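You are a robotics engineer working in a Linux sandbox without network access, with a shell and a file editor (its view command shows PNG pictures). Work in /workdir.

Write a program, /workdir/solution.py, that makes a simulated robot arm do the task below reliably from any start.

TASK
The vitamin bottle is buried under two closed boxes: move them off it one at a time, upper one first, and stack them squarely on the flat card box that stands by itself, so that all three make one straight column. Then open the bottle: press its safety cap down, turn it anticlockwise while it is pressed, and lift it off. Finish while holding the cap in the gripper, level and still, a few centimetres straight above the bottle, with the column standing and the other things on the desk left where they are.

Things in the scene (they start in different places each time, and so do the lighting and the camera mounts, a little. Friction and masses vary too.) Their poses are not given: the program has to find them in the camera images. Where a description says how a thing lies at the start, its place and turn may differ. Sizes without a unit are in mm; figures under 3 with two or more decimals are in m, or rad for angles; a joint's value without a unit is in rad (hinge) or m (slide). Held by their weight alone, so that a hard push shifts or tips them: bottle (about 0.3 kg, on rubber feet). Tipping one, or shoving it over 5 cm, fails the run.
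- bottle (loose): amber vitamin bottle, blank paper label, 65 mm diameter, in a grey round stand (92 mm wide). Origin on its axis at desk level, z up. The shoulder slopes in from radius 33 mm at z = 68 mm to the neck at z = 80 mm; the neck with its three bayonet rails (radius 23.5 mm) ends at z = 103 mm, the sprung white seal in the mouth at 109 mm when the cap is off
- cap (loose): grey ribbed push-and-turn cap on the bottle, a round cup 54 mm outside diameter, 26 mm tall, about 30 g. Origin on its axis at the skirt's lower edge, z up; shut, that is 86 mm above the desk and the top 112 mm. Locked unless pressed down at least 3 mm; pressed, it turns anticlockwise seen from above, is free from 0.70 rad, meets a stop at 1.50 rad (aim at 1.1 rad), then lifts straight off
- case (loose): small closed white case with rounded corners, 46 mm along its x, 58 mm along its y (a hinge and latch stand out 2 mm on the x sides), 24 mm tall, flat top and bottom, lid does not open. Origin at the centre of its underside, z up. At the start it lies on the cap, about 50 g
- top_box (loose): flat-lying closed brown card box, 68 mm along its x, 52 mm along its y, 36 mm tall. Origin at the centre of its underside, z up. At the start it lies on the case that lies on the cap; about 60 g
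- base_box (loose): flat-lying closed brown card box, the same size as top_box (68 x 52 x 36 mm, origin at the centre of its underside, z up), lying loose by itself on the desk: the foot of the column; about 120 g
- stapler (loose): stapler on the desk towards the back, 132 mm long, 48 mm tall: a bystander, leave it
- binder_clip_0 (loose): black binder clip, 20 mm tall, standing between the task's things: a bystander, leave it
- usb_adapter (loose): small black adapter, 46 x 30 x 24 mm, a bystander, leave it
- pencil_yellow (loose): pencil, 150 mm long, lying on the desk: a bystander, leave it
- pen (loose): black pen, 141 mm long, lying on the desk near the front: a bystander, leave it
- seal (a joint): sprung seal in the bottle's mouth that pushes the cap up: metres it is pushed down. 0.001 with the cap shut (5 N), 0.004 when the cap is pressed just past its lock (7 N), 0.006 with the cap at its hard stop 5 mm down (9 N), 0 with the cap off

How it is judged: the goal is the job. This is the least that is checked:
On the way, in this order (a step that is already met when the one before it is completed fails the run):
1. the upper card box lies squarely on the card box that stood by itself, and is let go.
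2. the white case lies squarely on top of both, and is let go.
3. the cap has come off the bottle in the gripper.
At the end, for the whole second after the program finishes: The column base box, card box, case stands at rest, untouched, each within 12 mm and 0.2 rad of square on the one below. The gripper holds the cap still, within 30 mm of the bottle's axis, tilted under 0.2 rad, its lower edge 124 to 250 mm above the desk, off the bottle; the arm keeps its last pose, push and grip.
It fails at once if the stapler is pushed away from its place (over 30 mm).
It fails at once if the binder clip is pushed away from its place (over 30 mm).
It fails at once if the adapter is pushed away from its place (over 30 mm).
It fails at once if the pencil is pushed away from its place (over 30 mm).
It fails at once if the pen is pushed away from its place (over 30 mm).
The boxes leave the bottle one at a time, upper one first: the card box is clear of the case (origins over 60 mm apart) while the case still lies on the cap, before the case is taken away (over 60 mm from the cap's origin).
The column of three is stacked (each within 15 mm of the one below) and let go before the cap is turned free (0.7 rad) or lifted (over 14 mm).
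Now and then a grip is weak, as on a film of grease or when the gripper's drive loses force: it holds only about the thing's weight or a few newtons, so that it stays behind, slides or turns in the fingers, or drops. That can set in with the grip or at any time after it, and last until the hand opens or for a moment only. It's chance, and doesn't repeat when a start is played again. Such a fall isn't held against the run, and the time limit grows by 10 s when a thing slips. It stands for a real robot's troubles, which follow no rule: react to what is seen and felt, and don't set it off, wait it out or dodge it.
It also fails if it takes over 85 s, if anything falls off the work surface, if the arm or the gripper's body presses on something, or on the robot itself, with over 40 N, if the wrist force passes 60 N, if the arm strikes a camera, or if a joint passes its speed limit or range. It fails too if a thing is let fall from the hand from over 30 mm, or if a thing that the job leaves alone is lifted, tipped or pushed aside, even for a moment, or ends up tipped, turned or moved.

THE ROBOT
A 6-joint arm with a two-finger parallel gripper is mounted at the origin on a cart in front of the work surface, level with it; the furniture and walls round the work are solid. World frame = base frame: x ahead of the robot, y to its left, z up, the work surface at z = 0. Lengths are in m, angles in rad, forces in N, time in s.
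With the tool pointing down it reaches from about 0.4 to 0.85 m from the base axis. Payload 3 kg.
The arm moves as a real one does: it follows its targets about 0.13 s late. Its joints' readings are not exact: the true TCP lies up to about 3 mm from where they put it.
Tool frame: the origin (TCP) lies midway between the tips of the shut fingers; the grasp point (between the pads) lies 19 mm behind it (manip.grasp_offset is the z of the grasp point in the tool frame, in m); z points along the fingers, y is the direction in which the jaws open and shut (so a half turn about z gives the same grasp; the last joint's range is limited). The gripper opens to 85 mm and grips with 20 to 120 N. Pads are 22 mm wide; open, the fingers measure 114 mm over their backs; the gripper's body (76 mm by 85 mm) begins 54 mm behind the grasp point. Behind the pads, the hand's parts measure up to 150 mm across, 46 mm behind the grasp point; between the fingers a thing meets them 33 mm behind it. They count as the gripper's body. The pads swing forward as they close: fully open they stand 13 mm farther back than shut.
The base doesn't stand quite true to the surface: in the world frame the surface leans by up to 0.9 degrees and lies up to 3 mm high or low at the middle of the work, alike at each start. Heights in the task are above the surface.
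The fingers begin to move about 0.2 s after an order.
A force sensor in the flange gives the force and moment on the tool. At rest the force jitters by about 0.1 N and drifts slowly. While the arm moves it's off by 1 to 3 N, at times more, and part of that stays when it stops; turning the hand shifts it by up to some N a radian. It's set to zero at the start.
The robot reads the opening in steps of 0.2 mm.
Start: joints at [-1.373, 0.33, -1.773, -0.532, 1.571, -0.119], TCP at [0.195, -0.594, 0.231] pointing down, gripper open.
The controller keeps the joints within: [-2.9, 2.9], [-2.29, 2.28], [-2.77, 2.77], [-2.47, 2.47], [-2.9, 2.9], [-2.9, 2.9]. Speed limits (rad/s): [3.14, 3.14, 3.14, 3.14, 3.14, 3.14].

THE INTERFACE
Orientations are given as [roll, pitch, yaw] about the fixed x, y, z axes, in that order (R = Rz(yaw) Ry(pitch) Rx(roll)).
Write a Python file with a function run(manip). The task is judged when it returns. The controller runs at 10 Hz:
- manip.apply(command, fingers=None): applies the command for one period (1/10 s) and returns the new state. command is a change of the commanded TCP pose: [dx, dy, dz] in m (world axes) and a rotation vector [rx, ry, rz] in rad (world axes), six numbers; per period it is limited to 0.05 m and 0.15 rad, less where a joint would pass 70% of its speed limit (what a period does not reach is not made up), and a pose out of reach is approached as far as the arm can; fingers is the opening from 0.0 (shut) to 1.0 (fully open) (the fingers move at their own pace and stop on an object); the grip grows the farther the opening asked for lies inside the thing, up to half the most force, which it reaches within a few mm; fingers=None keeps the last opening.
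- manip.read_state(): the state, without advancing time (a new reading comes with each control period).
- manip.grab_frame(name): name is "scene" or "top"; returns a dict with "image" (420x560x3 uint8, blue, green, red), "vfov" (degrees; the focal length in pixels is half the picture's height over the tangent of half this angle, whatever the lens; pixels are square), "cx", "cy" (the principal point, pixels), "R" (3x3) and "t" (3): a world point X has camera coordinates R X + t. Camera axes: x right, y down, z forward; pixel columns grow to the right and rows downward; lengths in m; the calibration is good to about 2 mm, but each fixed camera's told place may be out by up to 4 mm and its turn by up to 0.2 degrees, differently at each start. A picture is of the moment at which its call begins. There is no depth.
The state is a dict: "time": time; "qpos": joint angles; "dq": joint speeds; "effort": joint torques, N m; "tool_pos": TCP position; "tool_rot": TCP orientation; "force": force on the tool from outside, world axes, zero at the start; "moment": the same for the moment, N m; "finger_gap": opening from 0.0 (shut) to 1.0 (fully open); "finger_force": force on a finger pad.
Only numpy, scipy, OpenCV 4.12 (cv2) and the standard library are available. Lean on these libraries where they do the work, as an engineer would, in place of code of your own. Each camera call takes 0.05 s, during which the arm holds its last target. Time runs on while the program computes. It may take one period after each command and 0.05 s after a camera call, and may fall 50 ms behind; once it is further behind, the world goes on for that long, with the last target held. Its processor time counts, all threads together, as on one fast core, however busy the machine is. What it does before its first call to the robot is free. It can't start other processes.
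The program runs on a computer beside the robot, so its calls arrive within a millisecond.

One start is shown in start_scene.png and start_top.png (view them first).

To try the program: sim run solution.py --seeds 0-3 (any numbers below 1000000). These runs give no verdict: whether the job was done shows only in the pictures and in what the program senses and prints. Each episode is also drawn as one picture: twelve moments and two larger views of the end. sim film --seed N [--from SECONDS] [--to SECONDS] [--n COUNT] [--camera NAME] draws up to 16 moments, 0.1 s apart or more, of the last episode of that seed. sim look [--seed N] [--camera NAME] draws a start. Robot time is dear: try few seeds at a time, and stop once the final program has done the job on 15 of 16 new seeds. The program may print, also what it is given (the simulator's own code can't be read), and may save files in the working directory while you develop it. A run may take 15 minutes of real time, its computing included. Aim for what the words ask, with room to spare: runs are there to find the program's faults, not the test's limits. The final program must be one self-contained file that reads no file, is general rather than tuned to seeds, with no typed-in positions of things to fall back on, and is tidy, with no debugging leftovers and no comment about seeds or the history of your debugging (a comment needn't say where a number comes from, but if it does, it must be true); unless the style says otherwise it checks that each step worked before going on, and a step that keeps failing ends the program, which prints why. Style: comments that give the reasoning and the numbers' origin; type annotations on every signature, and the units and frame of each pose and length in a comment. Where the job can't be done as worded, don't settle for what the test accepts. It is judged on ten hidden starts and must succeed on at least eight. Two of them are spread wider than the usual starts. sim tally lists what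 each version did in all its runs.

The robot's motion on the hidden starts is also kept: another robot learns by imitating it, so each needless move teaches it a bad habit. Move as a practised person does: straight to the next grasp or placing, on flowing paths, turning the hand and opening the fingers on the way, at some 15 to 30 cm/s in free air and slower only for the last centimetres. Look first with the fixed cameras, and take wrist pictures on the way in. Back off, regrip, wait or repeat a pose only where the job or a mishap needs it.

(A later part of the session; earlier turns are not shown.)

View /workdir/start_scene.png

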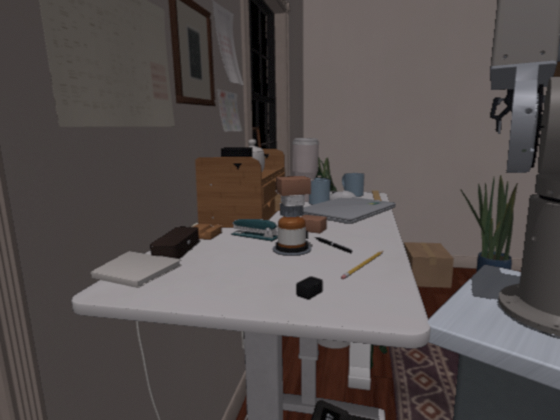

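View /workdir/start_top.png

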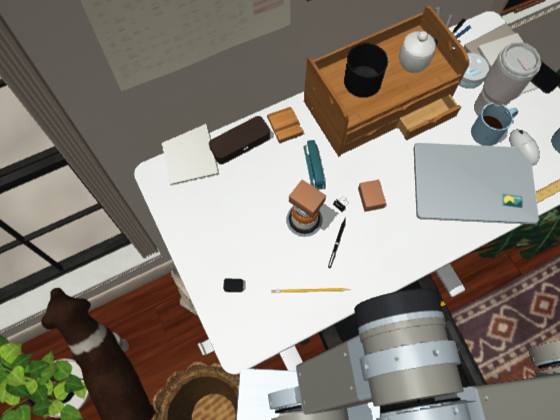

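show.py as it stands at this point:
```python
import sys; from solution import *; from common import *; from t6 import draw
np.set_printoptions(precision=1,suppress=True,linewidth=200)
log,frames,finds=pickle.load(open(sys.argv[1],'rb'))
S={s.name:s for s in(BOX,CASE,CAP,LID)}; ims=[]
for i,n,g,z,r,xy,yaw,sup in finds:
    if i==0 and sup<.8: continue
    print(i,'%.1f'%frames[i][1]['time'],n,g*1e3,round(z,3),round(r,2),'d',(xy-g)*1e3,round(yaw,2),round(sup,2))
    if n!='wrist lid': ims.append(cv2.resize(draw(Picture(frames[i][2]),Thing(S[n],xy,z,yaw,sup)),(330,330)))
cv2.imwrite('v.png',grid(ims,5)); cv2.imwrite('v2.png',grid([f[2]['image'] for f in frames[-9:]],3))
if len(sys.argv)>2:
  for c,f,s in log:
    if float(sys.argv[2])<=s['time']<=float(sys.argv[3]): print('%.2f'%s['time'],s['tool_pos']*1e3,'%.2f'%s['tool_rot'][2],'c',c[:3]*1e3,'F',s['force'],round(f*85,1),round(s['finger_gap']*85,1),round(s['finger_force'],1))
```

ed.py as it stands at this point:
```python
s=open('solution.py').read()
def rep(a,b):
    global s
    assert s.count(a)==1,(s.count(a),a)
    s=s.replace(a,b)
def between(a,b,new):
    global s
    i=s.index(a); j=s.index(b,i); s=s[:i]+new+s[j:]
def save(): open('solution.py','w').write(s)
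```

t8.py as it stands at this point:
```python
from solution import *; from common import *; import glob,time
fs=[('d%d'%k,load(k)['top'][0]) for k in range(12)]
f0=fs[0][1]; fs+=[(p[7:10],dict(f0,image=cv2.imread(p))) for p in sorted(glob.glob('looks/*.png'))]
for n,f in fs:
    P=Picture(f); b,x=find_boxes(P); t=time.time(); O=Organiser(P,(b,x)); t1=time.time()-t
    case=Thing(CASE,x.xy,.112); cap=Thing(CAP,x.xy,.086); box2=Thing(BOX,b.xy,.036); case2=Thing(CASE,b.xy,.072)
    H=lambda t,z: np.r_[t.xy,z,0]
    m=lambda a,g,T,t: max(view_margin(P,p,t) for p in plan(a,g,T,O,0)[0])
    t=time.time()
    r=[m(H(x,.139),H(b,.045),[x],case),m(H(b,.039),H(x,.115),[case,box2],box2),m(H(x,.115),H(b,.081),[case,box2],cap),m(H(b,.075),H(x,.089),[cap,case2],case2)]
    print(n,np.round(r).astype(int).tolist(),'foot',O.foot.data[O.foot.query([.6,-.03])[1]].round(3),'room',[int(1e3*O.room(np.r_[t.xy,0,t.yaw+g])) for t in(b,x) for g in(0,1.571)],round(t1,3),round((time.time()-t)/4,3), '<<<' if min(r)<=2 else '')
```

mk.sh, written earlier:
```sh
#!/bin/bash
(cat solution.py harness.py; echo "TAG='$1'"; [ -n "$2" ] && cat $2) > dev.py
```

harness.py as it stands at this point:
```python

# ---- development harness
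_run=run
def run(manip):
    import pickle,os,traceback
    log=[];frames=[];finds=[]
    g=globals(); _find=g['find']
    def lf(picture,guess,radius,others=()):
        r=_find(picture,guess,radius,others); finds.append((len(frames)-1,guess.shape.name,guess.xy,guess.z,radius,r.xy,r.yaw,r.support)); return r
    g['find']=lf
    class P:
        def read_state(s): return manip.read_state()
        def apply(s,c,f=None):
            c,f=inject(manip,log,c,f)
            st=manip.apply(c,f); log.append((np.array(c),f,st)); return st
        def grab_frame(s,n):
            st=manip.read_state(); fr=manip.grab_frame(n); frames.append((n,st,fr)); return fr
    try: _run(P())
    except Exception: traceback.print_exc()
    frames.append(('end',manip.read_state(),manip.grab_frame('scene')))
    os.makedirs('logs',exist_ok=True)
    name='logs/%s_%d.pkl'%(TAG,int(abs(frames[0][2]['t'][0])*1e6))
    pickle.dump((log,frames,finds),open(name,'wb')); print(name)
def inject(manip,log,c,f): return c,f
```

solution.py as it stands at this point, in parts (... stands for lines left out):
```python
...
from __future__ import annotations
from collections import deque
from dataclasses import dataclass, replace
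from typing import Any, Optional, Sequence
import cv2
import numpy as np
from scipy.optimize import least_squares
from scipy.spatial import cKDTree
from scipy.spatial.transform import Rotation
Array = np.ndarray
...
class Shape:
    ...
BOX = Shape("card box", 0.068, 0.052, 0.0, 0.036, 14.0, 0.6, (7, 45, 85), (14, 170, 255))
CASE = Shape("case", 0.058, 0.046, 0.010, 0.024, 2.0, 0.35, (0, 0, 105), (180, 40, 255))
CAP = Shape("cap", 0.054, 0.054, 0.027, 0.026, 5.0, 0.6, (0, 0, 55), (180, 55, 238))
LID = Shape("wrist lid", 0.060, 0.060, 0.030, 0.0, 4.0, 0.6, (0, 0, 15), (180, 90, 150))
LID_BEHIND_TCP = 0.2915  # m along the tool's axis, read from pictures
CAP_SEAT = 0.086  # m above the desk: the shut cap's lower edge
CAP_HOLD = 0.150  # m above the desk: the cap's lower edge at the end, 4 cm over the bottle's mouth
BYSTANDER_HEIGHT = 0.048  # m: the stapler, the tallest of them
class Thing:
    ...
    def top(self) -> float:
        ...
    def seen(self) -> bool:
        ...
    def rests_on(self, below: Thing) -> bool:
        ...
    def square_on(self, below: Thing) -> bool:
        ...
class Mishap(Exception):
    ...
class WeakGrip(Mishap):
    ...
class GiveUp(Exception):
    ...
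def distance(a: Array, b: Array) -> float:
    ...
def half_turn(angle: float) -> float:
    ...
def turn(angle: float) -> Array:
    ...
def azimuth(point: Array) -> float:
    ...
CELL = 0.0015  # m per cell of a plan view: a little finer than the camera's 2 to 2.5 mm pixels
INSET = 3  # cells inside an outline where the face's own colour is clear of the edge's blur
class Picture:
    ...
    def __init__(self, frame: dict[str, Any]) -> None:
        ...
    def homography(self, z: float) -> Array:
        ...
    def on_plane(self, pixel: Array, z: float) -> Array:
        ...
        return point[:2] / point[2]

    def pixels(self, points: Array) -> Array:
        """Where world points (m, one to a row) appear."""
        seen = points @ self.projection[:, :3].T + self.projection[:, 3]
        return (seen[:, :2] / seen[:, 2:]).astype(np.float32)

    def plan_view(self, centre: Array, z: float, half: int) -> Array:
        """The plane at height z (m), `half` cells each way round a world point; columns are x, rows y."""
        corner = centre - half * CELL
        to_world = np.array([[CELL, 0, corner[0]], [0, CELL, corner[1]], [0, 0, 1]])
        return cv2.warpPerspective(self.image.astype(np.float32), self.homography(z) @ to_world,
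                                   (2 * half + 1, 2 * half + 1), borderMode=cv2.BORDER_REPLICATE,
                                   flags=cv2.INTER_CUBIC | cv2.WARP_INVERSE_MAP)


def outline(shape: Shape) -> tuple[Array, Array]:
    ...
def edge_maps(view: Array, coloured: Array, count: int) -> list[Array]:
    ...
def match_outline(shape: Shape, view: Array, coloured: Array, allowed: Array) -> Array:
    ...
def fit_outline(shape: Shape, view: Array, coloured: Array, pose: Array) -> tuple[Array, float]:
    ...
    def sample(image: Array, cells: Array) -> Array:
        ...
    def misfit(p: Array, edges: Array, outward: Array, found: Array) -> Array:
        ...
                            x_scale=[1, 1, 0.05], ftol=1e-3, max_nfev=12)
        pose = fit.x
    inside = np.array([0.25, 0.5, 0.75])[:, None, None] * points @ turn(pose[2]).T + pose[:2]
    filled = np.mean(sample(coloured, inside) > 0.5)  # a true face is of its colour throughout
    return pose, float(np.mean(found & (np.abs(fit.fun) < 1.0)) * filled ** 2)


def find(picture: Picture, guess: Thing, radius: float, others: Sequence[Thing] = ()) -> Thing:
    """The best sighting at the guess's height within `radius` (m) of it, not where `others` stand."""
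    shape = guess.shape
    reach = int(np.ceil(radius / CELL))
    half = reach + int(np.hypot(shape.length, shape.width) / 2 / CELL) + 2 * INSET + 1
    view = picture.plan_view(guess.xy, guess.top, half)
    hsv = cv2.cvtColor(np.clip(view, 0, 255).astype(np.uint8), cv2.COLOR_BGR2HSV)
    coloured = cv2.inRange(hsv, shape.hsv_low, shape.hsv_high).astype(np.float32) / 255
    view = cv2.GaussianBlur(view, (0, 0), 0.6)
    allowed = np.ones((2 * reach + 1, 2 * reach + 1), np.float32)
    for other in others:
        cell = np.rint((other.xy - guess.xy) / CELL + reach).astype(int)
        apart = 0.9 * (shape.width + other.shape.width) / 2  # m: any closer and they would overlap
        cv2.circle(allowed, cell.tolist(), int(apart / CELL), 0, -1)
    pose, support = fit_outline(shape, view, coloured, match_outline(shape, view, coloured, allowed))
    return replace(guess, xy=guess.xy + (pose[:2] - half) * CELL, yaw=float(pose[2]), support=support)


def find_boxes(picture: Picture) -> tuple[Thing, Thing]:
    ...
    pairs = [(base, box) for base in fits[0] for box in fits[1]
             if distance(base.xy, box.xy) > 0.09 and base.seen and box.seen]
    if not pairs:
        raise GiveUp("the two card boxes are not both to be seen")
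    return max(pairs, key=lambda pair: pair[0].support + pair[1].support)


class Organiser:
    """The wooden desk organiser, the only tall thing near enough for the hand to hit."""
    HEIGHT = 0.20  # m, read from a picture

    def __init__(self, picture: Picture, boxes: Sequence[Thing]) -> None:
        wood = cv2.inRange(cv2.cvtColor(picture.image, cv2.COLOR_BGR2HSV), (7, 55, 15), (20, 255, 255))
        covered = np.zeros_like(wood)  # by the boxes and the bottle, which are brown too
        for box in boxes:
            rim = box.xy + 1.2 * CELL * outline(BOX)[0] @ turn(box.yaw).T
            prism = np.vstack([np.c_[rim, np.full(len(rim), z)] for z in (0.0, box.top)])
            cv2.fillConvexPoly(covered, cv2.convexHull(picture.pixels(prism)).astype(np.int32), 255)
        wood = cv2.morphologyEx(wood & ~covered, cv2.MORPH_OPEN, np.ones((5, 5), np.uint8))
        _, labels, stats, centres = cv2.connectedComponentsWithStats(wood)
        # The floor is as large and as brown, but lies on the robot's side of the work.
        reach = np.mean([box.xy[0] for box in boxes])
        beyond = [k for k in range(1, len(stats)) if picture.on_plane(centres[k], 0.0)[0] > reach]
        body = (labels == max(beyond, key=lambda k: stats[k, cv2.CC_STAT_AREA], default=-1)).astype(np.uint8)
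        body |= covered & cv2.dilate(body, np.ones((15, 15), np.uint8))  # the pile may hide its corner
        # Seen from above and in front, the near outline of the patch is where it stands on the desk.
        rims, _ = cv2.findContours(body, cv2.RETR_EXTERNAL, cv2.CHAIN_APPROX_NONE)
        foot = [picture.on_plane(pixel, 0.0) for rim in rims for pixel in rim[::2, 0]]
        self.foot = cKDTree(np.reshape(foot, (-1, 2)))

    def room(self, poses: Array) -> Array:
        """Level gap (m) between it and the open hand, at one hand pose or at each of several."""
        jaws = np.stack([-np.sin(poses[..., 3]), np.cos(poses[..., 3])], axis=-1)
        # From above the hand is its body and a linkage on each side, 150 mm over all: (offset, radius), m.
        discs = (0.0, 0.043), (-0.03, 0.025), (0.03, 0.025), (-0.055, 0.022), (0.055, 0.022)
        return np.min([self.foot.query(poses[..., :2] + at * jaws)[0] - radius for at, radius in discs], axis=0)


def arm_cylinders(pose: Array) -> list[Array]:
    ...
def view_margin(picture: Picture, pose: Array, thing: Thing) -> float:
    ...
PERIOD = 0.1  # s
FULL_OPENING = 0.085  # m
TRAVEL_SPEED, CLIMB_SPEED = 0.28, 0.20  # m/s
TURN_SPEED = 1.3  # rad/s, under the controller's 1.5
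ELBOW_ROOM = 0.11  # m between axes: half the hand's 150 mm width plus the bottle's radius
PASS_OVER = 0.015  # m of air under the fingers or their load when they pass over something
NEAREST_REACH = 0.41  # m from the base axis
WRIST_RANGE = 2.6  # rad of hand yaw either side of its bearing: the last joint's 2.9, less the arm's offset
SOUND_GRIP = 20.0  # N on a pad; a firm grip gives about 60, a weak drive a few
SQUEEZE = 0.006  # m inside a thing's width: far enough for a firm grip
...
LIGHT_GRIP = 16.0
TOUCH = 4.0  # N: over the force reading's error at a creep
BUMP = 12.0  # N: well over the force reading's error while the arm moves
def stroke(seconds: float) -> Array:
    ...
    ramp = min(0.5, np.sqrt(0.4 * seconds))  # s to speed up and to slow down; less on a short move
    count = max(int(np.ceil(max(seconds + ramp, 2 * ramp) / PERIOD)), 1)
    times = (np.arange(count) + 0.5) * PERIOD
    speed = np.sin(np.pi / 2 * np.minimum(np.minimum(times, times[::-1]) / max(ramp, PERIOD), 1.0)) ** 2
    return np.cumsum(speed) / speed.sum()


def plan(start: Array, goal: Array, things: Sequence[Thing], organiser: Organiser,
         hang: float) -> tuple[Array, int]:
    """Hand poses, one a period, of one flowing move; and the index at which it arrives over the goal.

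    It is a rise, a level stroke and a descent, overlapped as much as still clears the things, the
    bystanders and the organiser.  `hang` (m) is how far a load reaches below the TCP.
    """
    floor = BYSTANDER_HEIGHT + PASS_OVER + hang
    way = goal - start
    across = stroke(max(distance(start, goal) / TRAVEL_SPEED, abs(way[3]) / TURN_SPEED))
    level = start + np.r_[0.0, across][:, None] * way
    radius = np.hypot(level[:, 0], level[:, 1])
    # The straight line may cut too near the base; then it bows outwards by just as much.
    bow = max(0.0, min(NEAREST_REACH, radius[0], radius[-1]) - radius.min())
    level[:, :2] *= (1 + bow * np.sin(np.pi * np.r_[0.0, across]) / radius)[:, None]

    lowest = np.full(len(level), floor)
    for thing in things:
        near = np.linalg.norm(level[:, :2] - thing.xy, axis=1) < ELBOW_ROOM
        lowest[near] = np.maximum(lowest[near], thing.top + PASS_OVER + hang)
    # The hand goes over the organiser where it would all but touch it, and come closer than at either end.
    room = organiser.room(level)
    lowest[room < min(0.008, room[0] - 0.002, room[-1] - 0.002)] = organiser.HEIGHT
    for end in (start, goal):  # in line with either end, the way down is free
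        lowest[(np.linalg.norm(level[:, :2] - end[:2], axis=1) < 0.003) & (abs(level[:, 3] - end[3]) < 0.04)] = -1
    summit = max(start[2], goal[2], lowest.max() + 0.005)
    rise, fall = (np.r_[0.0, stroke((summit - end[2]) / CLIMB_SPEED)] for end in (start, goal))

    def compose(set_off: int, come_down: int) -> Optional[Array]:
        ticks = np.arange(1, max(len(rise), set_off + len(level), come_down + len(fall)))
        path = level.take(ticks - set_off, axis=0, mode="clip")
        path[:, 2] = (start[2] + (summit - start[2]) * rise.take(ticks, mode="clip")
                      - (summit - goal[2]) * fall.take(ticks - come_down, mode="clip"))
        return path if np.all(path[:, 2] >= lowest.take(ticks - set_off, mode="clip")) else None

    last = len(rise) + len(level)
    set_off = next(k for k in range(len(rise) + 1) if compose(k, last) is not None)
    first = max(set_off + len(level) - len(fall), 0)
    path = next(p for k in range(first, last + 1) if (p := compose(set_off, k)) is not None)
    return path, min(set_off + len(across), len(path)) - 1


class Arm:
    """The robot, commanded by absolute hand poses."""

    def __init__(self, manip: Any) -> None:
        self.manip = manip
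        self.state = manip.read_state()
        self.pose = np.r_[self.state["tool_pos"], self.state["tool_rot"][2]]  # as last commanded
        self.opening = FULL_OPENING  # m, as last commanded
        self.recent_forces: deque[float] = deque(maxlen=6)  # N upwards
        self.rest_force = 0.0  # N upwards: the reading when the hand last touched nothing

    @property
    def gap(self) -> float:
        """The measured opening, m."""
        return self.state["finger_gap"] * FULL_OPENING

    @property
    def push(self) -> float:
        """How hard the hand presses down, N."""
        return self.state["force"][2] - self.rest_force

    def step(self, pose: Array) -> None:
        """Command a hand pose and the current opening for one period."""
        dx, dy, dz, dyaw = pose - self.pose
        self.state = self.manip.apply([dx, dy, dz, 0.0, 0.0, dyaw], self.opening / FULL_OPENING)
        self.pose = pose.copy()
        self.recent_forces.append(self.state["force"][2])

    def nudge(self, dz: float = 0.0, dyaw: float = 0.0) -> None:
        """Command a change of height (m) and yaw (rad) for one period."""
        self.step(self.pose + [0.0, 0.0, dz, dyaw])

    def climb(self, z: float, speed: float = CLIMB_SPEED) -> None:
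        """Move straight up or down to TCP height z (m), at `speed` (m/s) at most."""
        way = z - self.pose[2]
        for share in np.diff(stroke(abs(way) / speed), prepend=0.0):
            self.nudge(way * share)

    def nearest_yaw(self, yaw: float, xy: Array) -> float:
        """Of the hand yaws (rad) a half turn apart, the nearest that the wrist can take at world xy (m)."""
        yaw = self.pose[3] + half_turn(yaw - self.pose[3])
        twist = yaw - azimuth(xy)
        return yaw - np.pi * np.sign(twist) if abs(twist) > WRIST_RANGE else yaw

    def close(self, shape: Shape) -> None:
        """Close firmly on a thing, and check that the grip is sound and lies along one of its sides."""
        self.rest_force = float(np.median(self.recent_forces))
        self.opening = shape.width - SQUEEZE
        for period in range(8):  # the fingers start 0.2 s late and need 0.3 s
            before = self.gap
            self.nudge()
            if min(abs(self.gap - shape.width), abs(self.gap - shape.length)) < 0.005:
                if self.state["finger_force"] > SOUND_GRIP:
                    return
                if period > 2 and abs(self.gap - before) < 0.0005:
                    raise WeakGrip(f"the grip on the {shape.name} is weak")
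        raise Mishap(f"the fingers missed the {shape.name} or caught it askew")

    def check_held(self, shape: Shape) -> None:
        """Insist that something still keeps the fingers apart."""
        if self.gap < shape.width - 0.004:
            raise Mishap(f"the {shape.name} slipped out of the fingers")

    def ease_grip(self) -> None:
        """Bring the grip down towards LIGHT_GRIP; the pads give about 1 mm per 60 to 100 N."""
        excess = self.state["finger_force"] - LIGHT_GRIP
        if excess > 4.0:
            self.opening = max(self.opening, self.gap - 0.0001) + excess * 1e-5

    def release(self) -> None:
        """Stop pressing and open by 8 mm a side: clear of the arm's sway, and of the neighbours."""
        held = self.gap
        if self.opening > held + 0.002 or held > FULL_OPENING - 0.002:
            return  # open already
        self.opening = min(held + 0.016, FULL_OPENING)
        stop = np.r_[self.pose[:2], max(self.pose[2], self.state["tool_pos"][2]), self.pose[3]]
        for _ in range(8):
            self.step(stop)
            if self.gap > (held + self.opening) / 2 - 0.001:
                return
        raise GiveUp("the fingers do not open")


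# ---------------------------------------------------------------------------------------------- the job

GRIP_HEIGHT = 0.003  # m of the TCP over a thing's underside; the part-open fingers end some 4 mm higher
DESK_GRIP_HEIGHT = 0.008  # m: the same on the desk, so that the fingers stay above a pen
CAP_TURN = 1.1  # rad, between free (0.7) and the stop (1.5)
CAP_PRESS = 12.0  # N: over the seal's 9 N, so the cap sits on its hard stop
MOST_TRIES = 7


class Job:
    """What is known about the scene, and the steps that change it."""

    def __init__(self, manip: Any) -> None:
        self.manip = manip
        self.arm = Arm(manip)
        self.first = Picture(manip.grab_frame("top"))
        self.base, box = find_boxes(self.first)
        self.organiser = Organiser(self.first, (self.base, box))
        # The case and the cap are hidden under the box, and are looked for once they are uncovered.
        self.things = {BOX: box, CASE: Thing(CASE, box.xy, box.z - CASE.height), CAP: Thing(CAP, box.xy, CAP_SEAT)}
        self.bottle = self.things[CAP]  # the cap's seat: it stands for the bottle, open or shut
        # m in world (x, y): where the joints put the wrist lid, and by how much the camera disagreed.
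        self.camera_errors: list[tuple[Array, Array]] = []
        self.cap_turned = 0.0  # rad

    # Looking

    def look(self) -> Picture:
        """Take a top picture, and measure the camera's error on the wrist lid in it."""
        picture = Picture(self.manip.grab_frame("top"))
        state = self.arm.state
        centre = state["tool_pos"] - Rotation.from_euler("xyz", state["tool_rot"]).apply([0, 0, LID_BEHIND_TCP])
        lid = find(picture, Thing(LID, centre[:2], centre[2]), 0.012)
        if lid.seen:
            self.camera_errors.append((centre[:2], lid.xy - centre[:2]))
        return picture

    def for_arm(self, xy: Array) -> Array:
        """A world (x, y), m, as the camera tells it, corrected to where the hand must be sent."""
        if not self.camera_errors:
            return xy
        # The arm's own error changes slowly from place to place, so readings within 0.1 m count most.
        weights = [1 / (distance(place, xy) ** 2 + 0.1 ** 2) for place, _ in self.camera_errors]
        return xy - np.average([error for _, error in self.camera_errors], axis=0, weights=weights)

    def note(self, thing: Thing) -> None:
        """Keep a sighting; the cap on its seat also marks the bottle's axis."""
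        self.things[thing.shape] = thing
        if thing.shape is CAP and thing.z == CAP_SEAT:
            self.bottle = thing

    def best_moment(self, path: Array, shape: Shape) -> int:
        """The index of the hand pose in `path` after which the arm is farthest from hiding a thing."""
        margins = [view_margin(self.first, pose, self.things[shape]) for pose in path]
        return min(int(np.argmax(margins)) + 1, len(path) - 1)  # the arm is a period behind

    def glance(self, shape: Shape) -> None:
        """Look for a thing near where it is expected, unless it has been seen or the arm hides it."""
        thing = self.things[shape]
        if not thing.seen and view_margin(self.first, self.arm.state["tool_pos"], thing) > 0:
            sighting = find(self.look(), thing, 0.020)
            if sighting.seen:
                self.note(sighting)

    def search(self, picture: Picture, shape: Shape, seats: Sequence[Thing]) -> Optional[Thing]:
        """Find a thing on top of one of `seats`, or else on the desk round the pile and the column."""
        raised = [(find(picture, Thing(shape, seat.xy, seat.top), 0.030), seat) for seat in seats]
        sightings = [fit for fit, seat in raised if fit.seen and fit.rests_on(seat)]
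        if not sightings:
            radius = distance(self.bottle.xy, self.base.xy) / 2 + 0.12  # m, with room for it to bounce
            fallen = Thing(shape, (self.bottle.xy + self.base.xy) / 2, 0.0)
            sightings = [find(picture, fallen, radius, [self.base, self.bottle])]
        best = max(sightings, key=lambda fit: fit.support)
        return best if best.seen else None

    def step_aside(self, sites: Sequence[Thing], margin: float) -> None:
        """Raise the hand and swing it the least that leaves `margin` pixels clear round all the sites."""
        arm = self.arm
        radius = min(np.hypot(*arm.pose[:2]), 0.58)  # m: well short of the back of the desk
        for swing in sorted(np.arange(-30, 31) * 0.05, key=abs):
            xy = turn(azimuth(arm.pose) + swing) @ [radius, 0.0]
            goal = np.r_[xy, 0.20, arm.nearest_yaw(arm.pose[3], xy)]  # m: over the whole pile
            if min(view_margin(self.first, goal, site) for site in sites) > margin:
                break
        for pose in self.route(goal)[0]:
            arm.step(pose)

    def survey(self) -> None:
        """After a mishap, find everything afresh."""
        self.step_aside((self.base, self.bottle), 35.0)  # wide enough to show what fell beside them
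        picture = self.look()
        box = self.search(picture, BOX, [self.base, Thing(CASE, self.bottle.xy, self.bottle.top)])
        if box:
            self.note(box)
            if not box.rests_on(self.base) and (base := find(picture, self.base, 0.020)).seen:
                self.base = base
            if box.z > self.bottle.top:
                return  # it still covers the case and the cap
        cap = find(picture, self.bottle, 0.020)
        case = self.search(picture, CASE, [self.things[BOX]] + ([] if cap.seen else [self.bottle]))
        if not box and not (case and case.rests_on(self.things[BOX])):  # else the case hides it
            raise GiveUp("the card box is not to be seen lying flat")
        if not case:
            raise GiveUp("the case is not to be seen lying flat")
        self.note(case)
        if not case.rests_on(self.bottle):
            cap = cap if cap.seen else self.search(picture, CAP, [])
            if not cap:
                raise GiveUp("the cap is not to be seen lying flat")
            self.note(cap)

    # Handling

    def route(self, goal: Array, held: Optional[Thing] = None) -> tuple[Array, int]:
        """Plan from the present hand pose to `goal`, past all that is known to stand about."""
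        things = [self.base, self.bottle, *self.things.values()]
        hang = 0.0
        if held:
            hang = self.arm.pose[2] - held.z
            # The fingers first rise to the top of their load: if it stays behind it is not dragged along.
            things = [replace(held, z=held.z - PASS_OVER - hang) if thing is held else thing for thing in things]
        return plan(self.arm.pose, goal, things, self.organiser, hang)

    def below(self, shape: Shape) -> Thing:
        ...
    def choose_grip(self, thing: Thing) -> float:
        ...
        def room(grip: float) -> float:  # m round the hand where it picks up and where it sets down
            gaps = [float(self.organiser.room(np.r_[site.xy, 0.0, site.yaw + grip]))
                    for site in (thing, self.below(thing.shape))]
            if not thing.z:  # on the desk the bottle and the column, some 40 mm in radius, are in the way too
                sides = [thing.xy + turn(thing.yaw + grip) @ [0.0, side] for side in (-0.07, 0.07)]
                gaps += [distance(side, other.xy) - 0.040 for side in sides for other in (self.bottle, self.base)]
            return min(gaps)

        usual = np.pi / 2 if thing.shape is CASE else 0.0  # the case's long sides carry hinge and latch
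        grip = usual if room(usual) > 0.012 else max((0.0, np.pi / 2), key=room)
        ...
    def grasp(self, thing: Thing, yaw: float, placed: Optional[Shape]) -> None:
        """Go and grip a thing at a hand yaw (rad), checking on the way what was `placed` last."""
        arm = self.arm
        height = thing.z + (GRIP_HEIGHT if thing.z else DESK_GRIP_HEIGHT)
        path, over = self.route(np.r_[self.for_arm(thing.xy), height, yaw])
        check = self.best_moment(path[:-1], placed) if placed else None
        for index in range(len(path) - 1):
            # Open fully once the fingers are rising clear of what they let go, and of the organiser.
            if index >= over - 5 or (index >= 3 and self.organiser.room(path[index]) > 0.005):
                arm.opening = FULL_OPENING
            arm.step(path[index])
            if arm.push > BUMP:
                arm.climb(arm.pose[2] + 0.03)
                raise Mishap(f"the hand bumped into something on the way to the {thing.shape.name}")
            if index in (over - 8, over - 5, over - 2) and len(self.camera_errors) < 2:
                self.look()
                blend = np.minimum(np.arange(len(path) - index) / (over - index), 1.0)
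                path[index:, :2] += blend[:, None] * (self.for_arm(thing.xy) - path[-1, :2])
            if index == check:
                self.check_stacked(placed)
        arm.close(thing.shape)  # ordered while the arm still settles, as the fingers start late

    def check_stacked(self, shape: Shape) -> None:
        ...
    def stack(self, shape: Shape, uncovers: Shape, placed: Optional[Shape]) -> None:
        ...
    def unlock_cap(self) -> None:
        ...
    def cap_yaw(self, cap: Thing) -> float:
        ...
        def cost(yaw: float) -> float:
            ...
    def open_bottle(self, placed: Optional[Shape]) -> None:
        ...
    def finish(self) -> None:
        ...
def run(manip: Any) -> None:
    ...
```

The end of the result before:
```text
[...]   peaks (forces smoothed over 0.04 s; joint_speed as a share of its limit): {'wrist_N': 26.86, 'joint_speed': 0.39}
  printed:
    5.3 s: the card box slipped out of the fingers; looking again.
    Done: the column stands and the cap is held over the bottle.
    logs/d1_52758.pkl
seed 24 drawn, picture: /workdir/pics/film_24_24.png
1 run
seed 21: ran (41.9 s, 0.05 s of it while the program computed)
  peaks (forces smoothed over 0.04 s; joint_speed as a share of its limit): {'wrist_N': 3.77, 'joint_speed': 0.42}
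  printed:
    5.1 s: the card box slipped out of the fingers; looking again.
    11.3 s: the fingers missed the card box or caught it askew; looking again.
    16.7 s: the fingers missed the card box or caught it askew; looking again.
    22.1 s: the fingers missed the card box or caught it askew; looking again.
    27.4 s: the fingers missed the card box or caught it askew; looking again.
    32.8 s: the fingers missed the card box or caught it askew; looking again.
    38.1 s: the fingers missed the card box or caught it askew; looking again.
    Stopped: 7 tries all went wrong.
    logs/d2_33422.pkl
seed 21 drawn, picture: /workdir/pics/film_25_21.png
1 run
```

```bash
cd /workdir; python3 show.py logs/d2_33422.pkl 9.5 11.4 | cut -c1-120| grep -v lid | awk 'NR<12|| /F \[/'
```

View /workdir/pics/film_25_21.png

View /workdir/v.png

```text
0 0.0 card box [531.  127.1] 0.0 0.02 d [2.7 1.5] 1.2 1.0
0 0.0 card box [492.4 -81.9] 0.136 0.02 d [0.6 0.6] 1.85 1.0
3 8.4 card box [533.7 128.6] 0.036 0.03 d [-13.6  -0.7] 1.18 0.82
3 8.4 card box [493.  -81.3] 0.136 0.03 d [-26.8   6.6] 2.6 0.0
3 8.4 cap [493.  -81.3] 0.086 0.02 d [-7.6  1.5] 0.01 0.03
3 8.4 case [520.1 127.8] 0.072 0.03 d [ 30.4 -29.7] 1.19 0.21
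3 8.4 case [493.  -81.3] 0.112 0.03 d [-0.4 -3.2] 0.13 0.82
4 13.8 card box [533.7 128.6] 0.036 0.03 d [-13.6  -0.7] 1.18 0.84
4 13.8 card box [493.  -81.3] 0.136 0.03 d [-25.2  11.1] 2.76 0.0
4 13.8 cap [493.  -81.3] 0.086 0.02 d [-7.5  1.5] -0.0 0.03
4 13.8 case [520.1 127.8] 0.072 0.03 d [ 30.4 -29.7] 1.19 0.21
9.55 [441.6 257.5 196.8] 1.20 c [ 13.1 -22.8  -8.9] F [-1.2  0.3  1.5] 85.0 85.0 0.0
9.65 [455.4 235.  190.6] 1.19 c [ 13.1 -22.8 -14.2] F [0.1 1.  0.9] 85.0 85.0 0.0
9.75 [468.8 212.2 178. ] 1.19 c [ 13.1 -22.8 -17.5] F [-2.2  0.4  0.4] 85.0 85.0 0.0
9.85 [482.1 189.6 161.8] 1.19 c [ 12.8 -22.2 -17.9] F [-0.4 -0.4 -0.7] 85.0 85.0 0.0
9.95 [494.9 167.7 144.3] 1.19 c [ 10.4 -18.1 -17.9] F [ 0.4 -1.5 -0.7] 85.0 85.0 0.0
10.05 [505.7 149.  126.4] 1.19 c [  6.6 -11.4 -17.9] F [-0.2  0.1 -0.1] 85.0 85.0 0.0
10.15 [513.1 136.2 108.5] 1.19 c [  2.7  -4.7 -17.9] F [-1.2 -1.5 -0.1] 85.0 85.0 0.0
10.25 [516.9 129.5  90.5] 1.19 c [  0.3  -0.6 -17.5] F [-1.9 -1.7  1.2] 85.0 85.0 0.0
10.35 [518.2 127.3  73.2] 1.19 c [  0.    0.  -14.2] F [-1.4 -0.1  1.3] 85.0 85.0 0.0
10.45 [518.4 126.7  58.6] 1.19 c [ 0.   0.  -8.9] F [-1.2 -0.1 -0.1] 85.0 85.0 0.0
10.55 [518.3 126.6  48.6] 1.19 c [ 0.   0.  -3.7] F [-0.8 -0.4  0. ] 85.0 85.0 0.0
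10.65 [518.  126.2  43.1] 1.18 c [0. 0. 0.] F [-1.1  0.2  0.8] 46.0 85.0 0.0
10.75 [517.7 125.7  41.2] 1.18 c [0. 0. 0.] F [-1.1  0.2  0.6] 46.0 85.0 0.0
10.85 [517.6 125.3  40.6] 1.18 c [0. 0. 0.] F [-1.6  0.1  0.8] 46.0 72.9 0.0
10.95 [517.4 125.1  40.3] 1.18 c [0. 0. 0.] F [-1.5  0.   0.7] 46.0 58.7 0.0
11.05 [517.3 124.9  40.2] 1.18 c [0. 0. 0.] F [-2.1  0.1  1. ] 46.0 46.3 0.0
11.15 [517.3 124.9  40.1] 1.18 c [0. 0. 0.] F [-1.8 -0.   0.6] 46.0 46.1 0.0
11.25 [517.3 124.8  40. ] 1.18 c [0. 0. 0.] F [-1.7  0.   0.9] 46.0 46.1 0.0
11.35 [517.2 124.8  40. ] 1.18 c [0. 0. 0.] F [-1.6  0.3  0.8] 46.0 46.1 0.0
```

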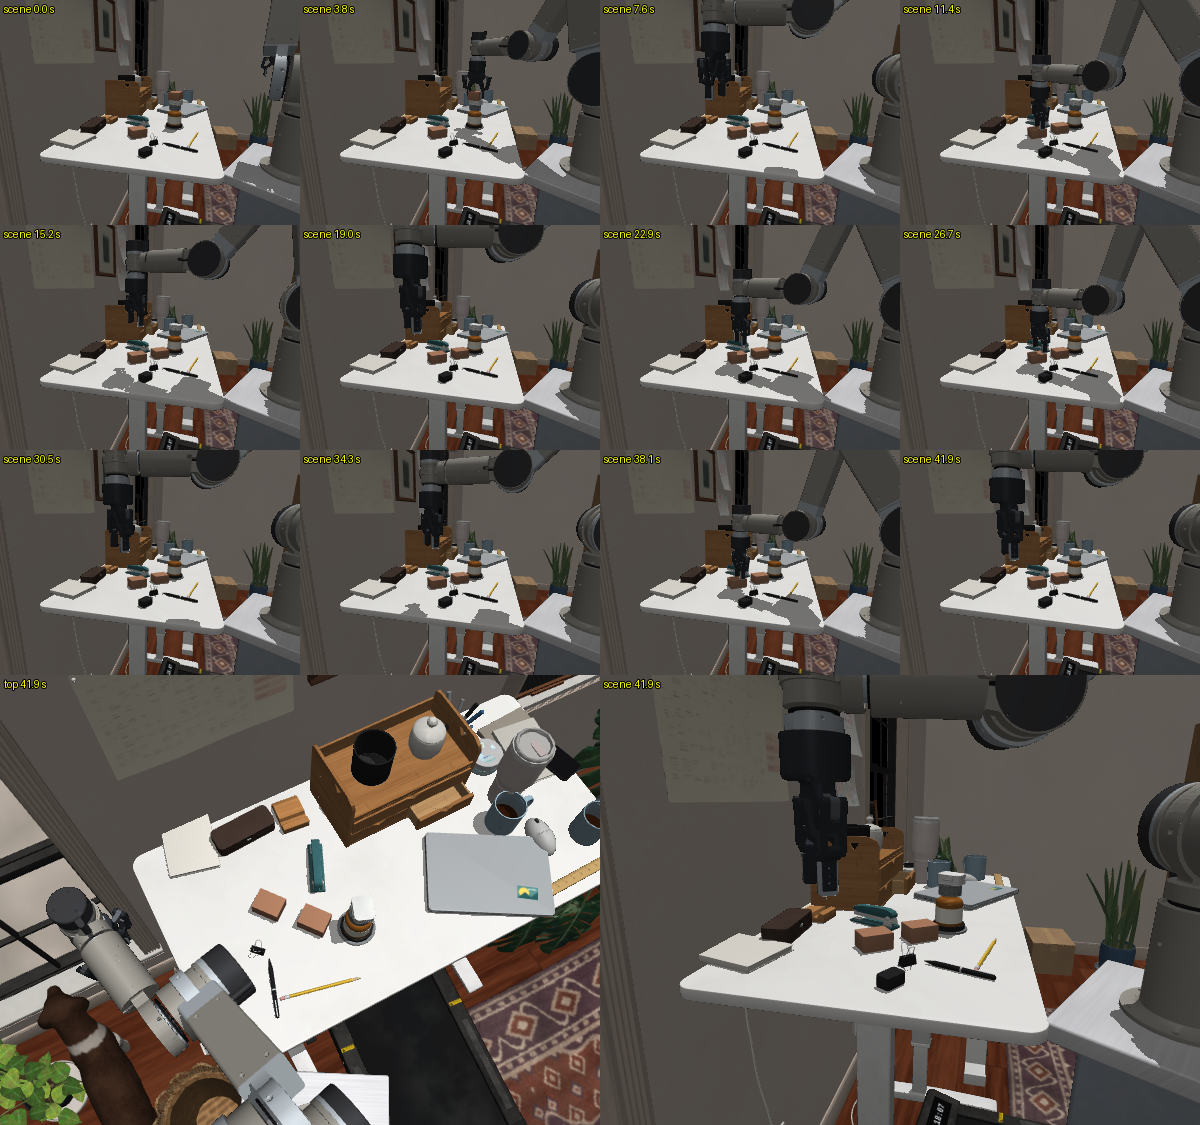

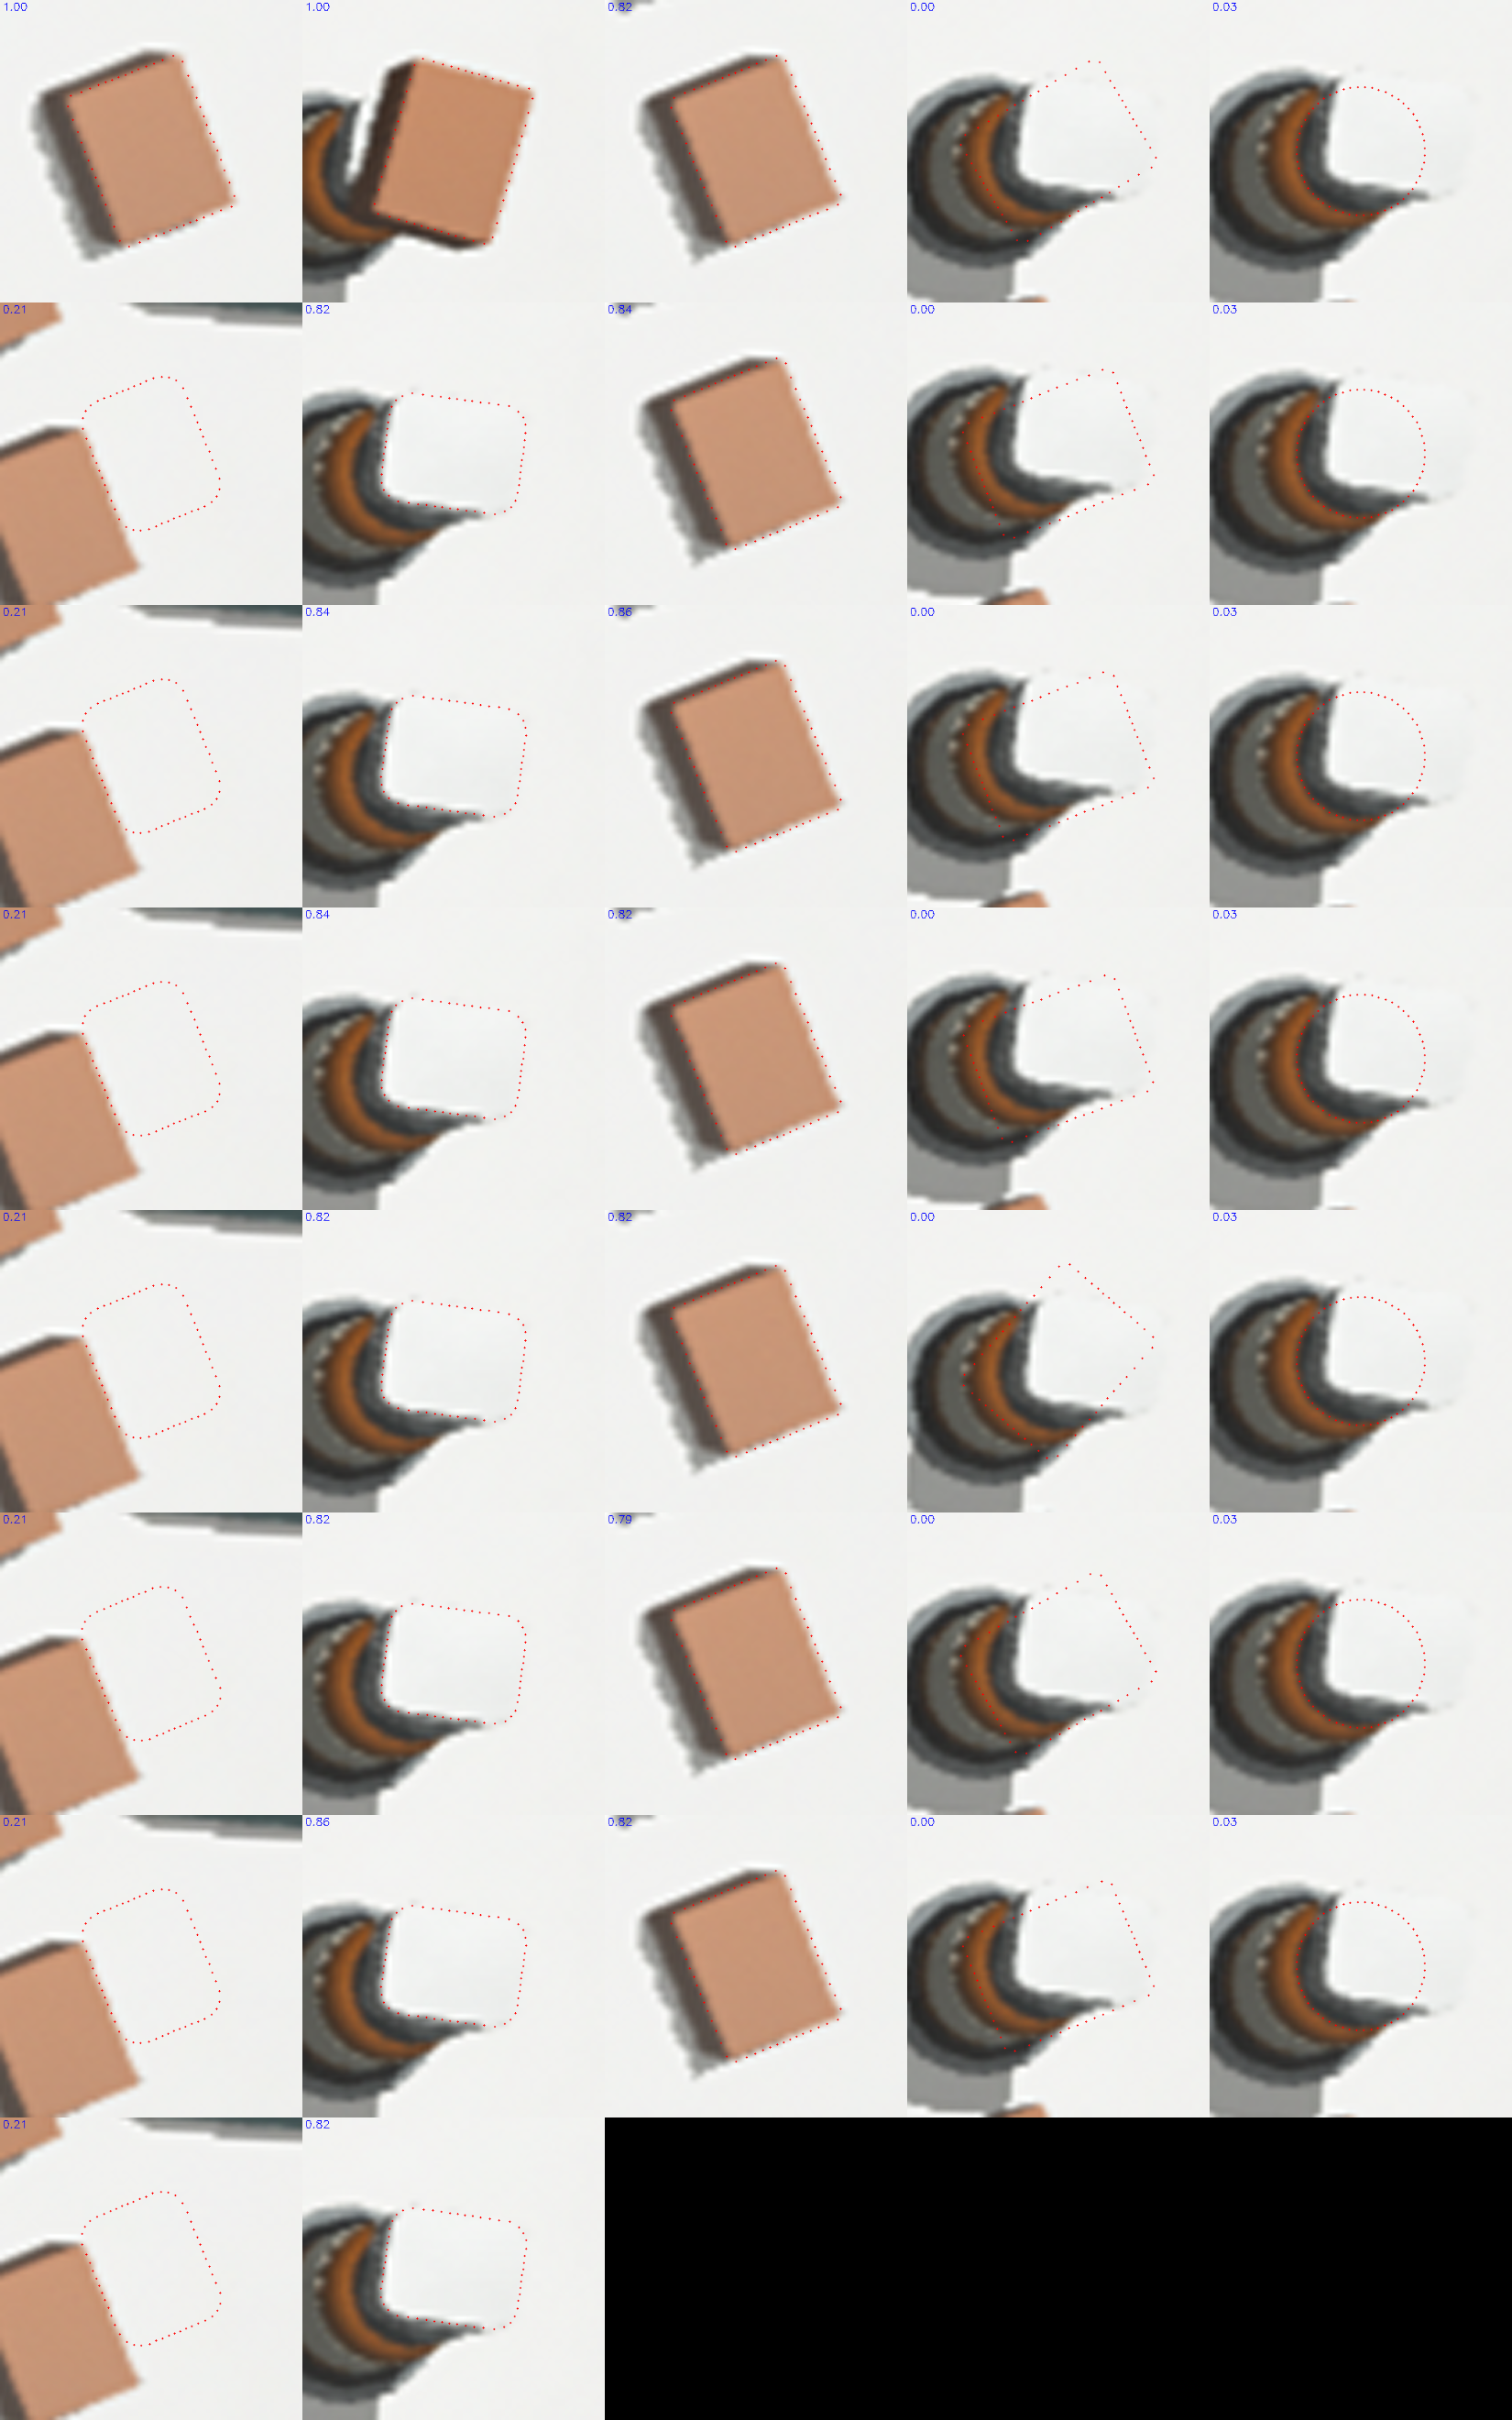

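```bash
cd /workdir; python3 - <<'E'
from ed import *
import ed
between("    def search(","    def step_aside(",'''    def find_on(self, picture: Picture, shape: Shape, seat: Thing) -> Optional[Thing]:
        """A sighting of a thing lying on top of another, if there is one."""
        sighting = find(picture, Thing(shape, seat.xy, seat.top), 0.030)
        return sighting if sighting.seen and sighting.rests_on(seat) else None

    def find_fallen(self, picture: Picture, shape: Shape) -> Optional[Thing]:
        """A sighting of a thing lying flat on the desk round the pile and the column, if there is one."""
        radius = distance(self.bottle.xy, self.base.xy) / 2 + 0.12  # m, with room for it to bounce
        middle = Thing(shape, (self.bottle.xy + self.base.xy) / 2, 0.0)
        sighting = find(picture, middle, radius, [self.base, self.bottle], since=self.first)
        return sighting if sighting.seen else None

''')
between("        box = self.search(picture, BOX","    # Handling",'''        if box := self.find_on(picture, BOX, Thing(CASE, self.bottle.xy, self.bottle.top)):
            self.note(box)  # it still covers the case and the cap
            return
        # The boxes look alike, so the upper one is on the base box only if that is not seen in its place.
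        base = find(picture, self.base, 0.020)
        if box := self.find_fallen(picture, BOX):
            self.base = base if base.seen else self.base
        elif not (base.seen and distance(base.xy, self.base.xy) < 0.004):
            box = self.find_on(picture, BOX, self.base)
        if box:
            self.note(box)

        # The case is faint, so it is looked for only on things whose own top is covered.
        cap = find(picture, self.bottle, 0.020)
        case = None if box else self.find_on(picture, CASE, self.things[BOX])
        if not box and not case:
            raise GiveUp("the card box is not to be seen lying flat")
        if not case and not cap.seen and (case := self.find_on(picture, CASE, self.bottle)):
            self.note(case)  # it still covers the cap
            return
        case = case or self.find_fallen(picture, CASE)
        cap = cap if cap.seen else self.find_fallen(picture, CAP)
        if not case or not cap:
            raise GiveUp(f"the {'cap' if case else 'case'} is not to be seen lying flat")
        self.note(case)
        self.note(cap)

''')
rep('''def find(picture: Picture, guess: Thing, radius: float, others: Sequence[Thing] = ()) -> Thing:
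    """The best sighting at the guess's height within `radius` (m) of it, not where `others` stand."""''','''def find(picture: Picture, guess: Thing, radius: float, others: Sequence[Thing] = (),
         since: Optional[Picture] = None) -> Thing:
    """The best sighting at the guess's height within `radius` (m) of it.

    Places where `others` stand are left out, and so are those that look as they did in the picture `since`.
    """''')
rep('''    for other in others:
''','''    if since:
        changed = np.abs(view - cv2.GaussianBlur(since.plan_view(guess.xy, guess.top, half), (0, 0), 0.6))
        size = int(shape.length / CELL) + 8  # cells: the thing and its sides
        share = cv2.blur((changed.max(axis=2) > 25).astype(np.float32), (size, size))  # 25 grey levels
        allowed *= share[half - reach:half + reach + 1, half - reach:half + reach + 1] > 0.08  # a side or more
    for other in others:
''')
rep('''class Organiser:
    """The wooden desk organiser, the only tall thing near enough for the hand to hit."""
    HEIGHT = 0.20  # m, read from a picture

    def __init__(self, picture: Picture, boxes: Sequence[Thing]) -> None:
        wood = cv2.inRange(cv2.cvtColor(picture.image, cv2.COLOR_BGR2HSV), (7, 55, 15), (20, 255, 255))
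''','''class Surroundings:
    """What else stands on the desk: low clutter, and the wooden organiser, which the hand can hit."""
    ORGANISER_HEIGHT = 0.20  # m, read from a picture

    def __init__(self, picture: Picture, boxes: Sequence[Thing]) -> None:
        hsv = cv2.cvtColor(picture.image, cv2.COLOR_BGR2HSV)
        wood = cv2.inRange(hsv, (7, 55, 15), (20, 255, 255))
''')
between("        # Seen from above and in front","    def room(",'''        self.organiser = picture.footprint(body)
        # Clutter is what is darker or more colourful than the desk in shade, and thicker than a pen.
        solid = ~cv2.inRange(hsv, (0, 0, 95), (180, 70, 255)) & ~covered
        self.clutter = picture.footprint(cv2.morphologyEx(solid, cv2.MORPH_OPEN, np.ones((6, 6), np.uint8)))

''')
rep("between it and the open hand","between the organiser and the open hand")
rep("        return np.min([self.foot.query(poses[..., :2] + at * jaws)[0] - radius for at, radius in discs], axis=0)",
"        return np.min([self.organiser.query(poses[..., :2] + at * jaws)[0] - size for at, size in discs], axis=0)")
rep('''    def plan_view(''','''    def footprint(self, mask: Array) -> cKDTree:
        """World (x, y), m, of a mask's outline at desk level: on the camera's side, where its things stand."""
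        rims, _ = cv2.findContours(mask, cv2.RETR_LIST, cv2.CHAIN_APPROX_NONE)
        if not rims:
            return cKDTree(np.empty((0, 2)))
        points = cv2.perspectiveTransform(np.vstack(rims).astype(float), np.linalg.inv(self.homography(0.0)))
        return cKDTree(points[:, 0])

    def plan_view(''')
ed.s=ed.s.replace("organiser: Organiser","around: Surroundings").replace("room = organiser.room(level)","room = around.room(level)").replace("organiser.HEIGHT","around.ORGANISER_HEIGHT").replace("self.organiser = Organiser(","self.around = Surroundings(").replace("self.organiser.room","self.around.room").replace("things, self.organiser, hang","things, self.around, hang")
rep('''            if not thing.z:  # on the desk the bottle and the column, some 40 mm in radius, are in the way too
                sides = [thing.xy + turn(thing.yaw + grip) @ [0.0, side] for side in (-0.07, 0.07)]
                gaps += [distance(side, other.xy) - 0.040 for side in sides for other in (self.bottle, self.base)]
''','''            if not thing.z:
                # On the desk the hand's sides (70 mm out) must also miss the bottle and the column (40 mm
                # in radius), and the fingers (48 mm out, 11 mm in radius) the clutter.
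                for way in (turn(thing.yaw + grip) @ [0.0, side] for side in (-1.0, 1.0)):
                    gaps += [distance(thing.xy + 0.070 * way, tall.xy) - 0.040 for tall in (self.bottle, self.base)]
                    gaps.append(self.around.clutter.query(thing.xy + 0.048 * way)[0] - 0.011)
''')
save()
E
sed -i 's/def lf(picture,guess,radius,others=()):/def lf(picture,guess,radius,others=(),since=None):/; s/_find(picture,guess,radius,others)/_find(picture,guess,radius,others,since)/' harness.py
sed -i 's/Organiser(/Surroundings(/; s/O.foot/O.organiser/g' t8.py; python3 t8.py | head -3
cat > t.sh <<'E'
(cat inj.py; echo "GRIP,TICK,LEN=$2,$3,$4") > i.txt; ./mk.sh $5 i.txt; sim run dev.py --seeds $1 | grep -v '^1 run'
E
bash t.sh 21 1 10 2 e1; bash t.sh 22 2 11 2 e2;  bash t.sh 23 3 33 2 e3
```

```text
d0 [25, 63, 19, 62] foot [ 0.713 -0.056] room [171, 179, 198, 166] 0.004 0.004 
d1 [91, 35, 94, 40] foot [ 0.713 -0.059] room [238, 269, 266, 236] 0.005 0.005 
d2 [31, 27, 29, 29] foot [ 0.706 -0.051] room [223, 196, 325, 297] 0.004 0.004 
seed 21: ran (27.72 s, 0.12 s of it while the program computed)
  peaks (forces smoothed over 0.04 s; joint_speed as a share of its limit): {'wrist_N': 54.83, 'joint_speed': 0.42}
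  printed:
    5.1 s: the card box slipped out of the fingers; looking again.
    Done: the column stands and the cap is held over the bottle.
    logs/e1_33422.pkl
seed 21 drawn, picture: /workdir/pics/film_26_21.png
seed 22: ran (26.41 s, 0.21 s of it while the program computed)
  peaks (forces smoothed over 0.04 s; joint_speed as a share of its limit): {'wrist_N': 20.17, 'joint_speed': 0.41}
  printed:
    11.7 s: the case slipped out of the fingers; looking again.
    Done: the column stands and the cap is held over the bottle.
    logs/e2_40362.pkl
seed 22 drawn, picture: /workdir/pics/film_27_22.png
seed 23: ran (26.82 s, 0.07 s of it while the program computed)
  peaks (forces smoothed over 0.04 s; joint_speed as a share of its limit): {'wrist_N': 34.98, 'joint_speed': 0.49}
  printed:
    18.6 s: the cap slipped out of the fingers; looking again.
    Done: the column stands and the cap is held over the bottle.
    logs/e3_43237.pkl
seed 23 drawn, picture: /workdir/pics/film_28_23.png
```

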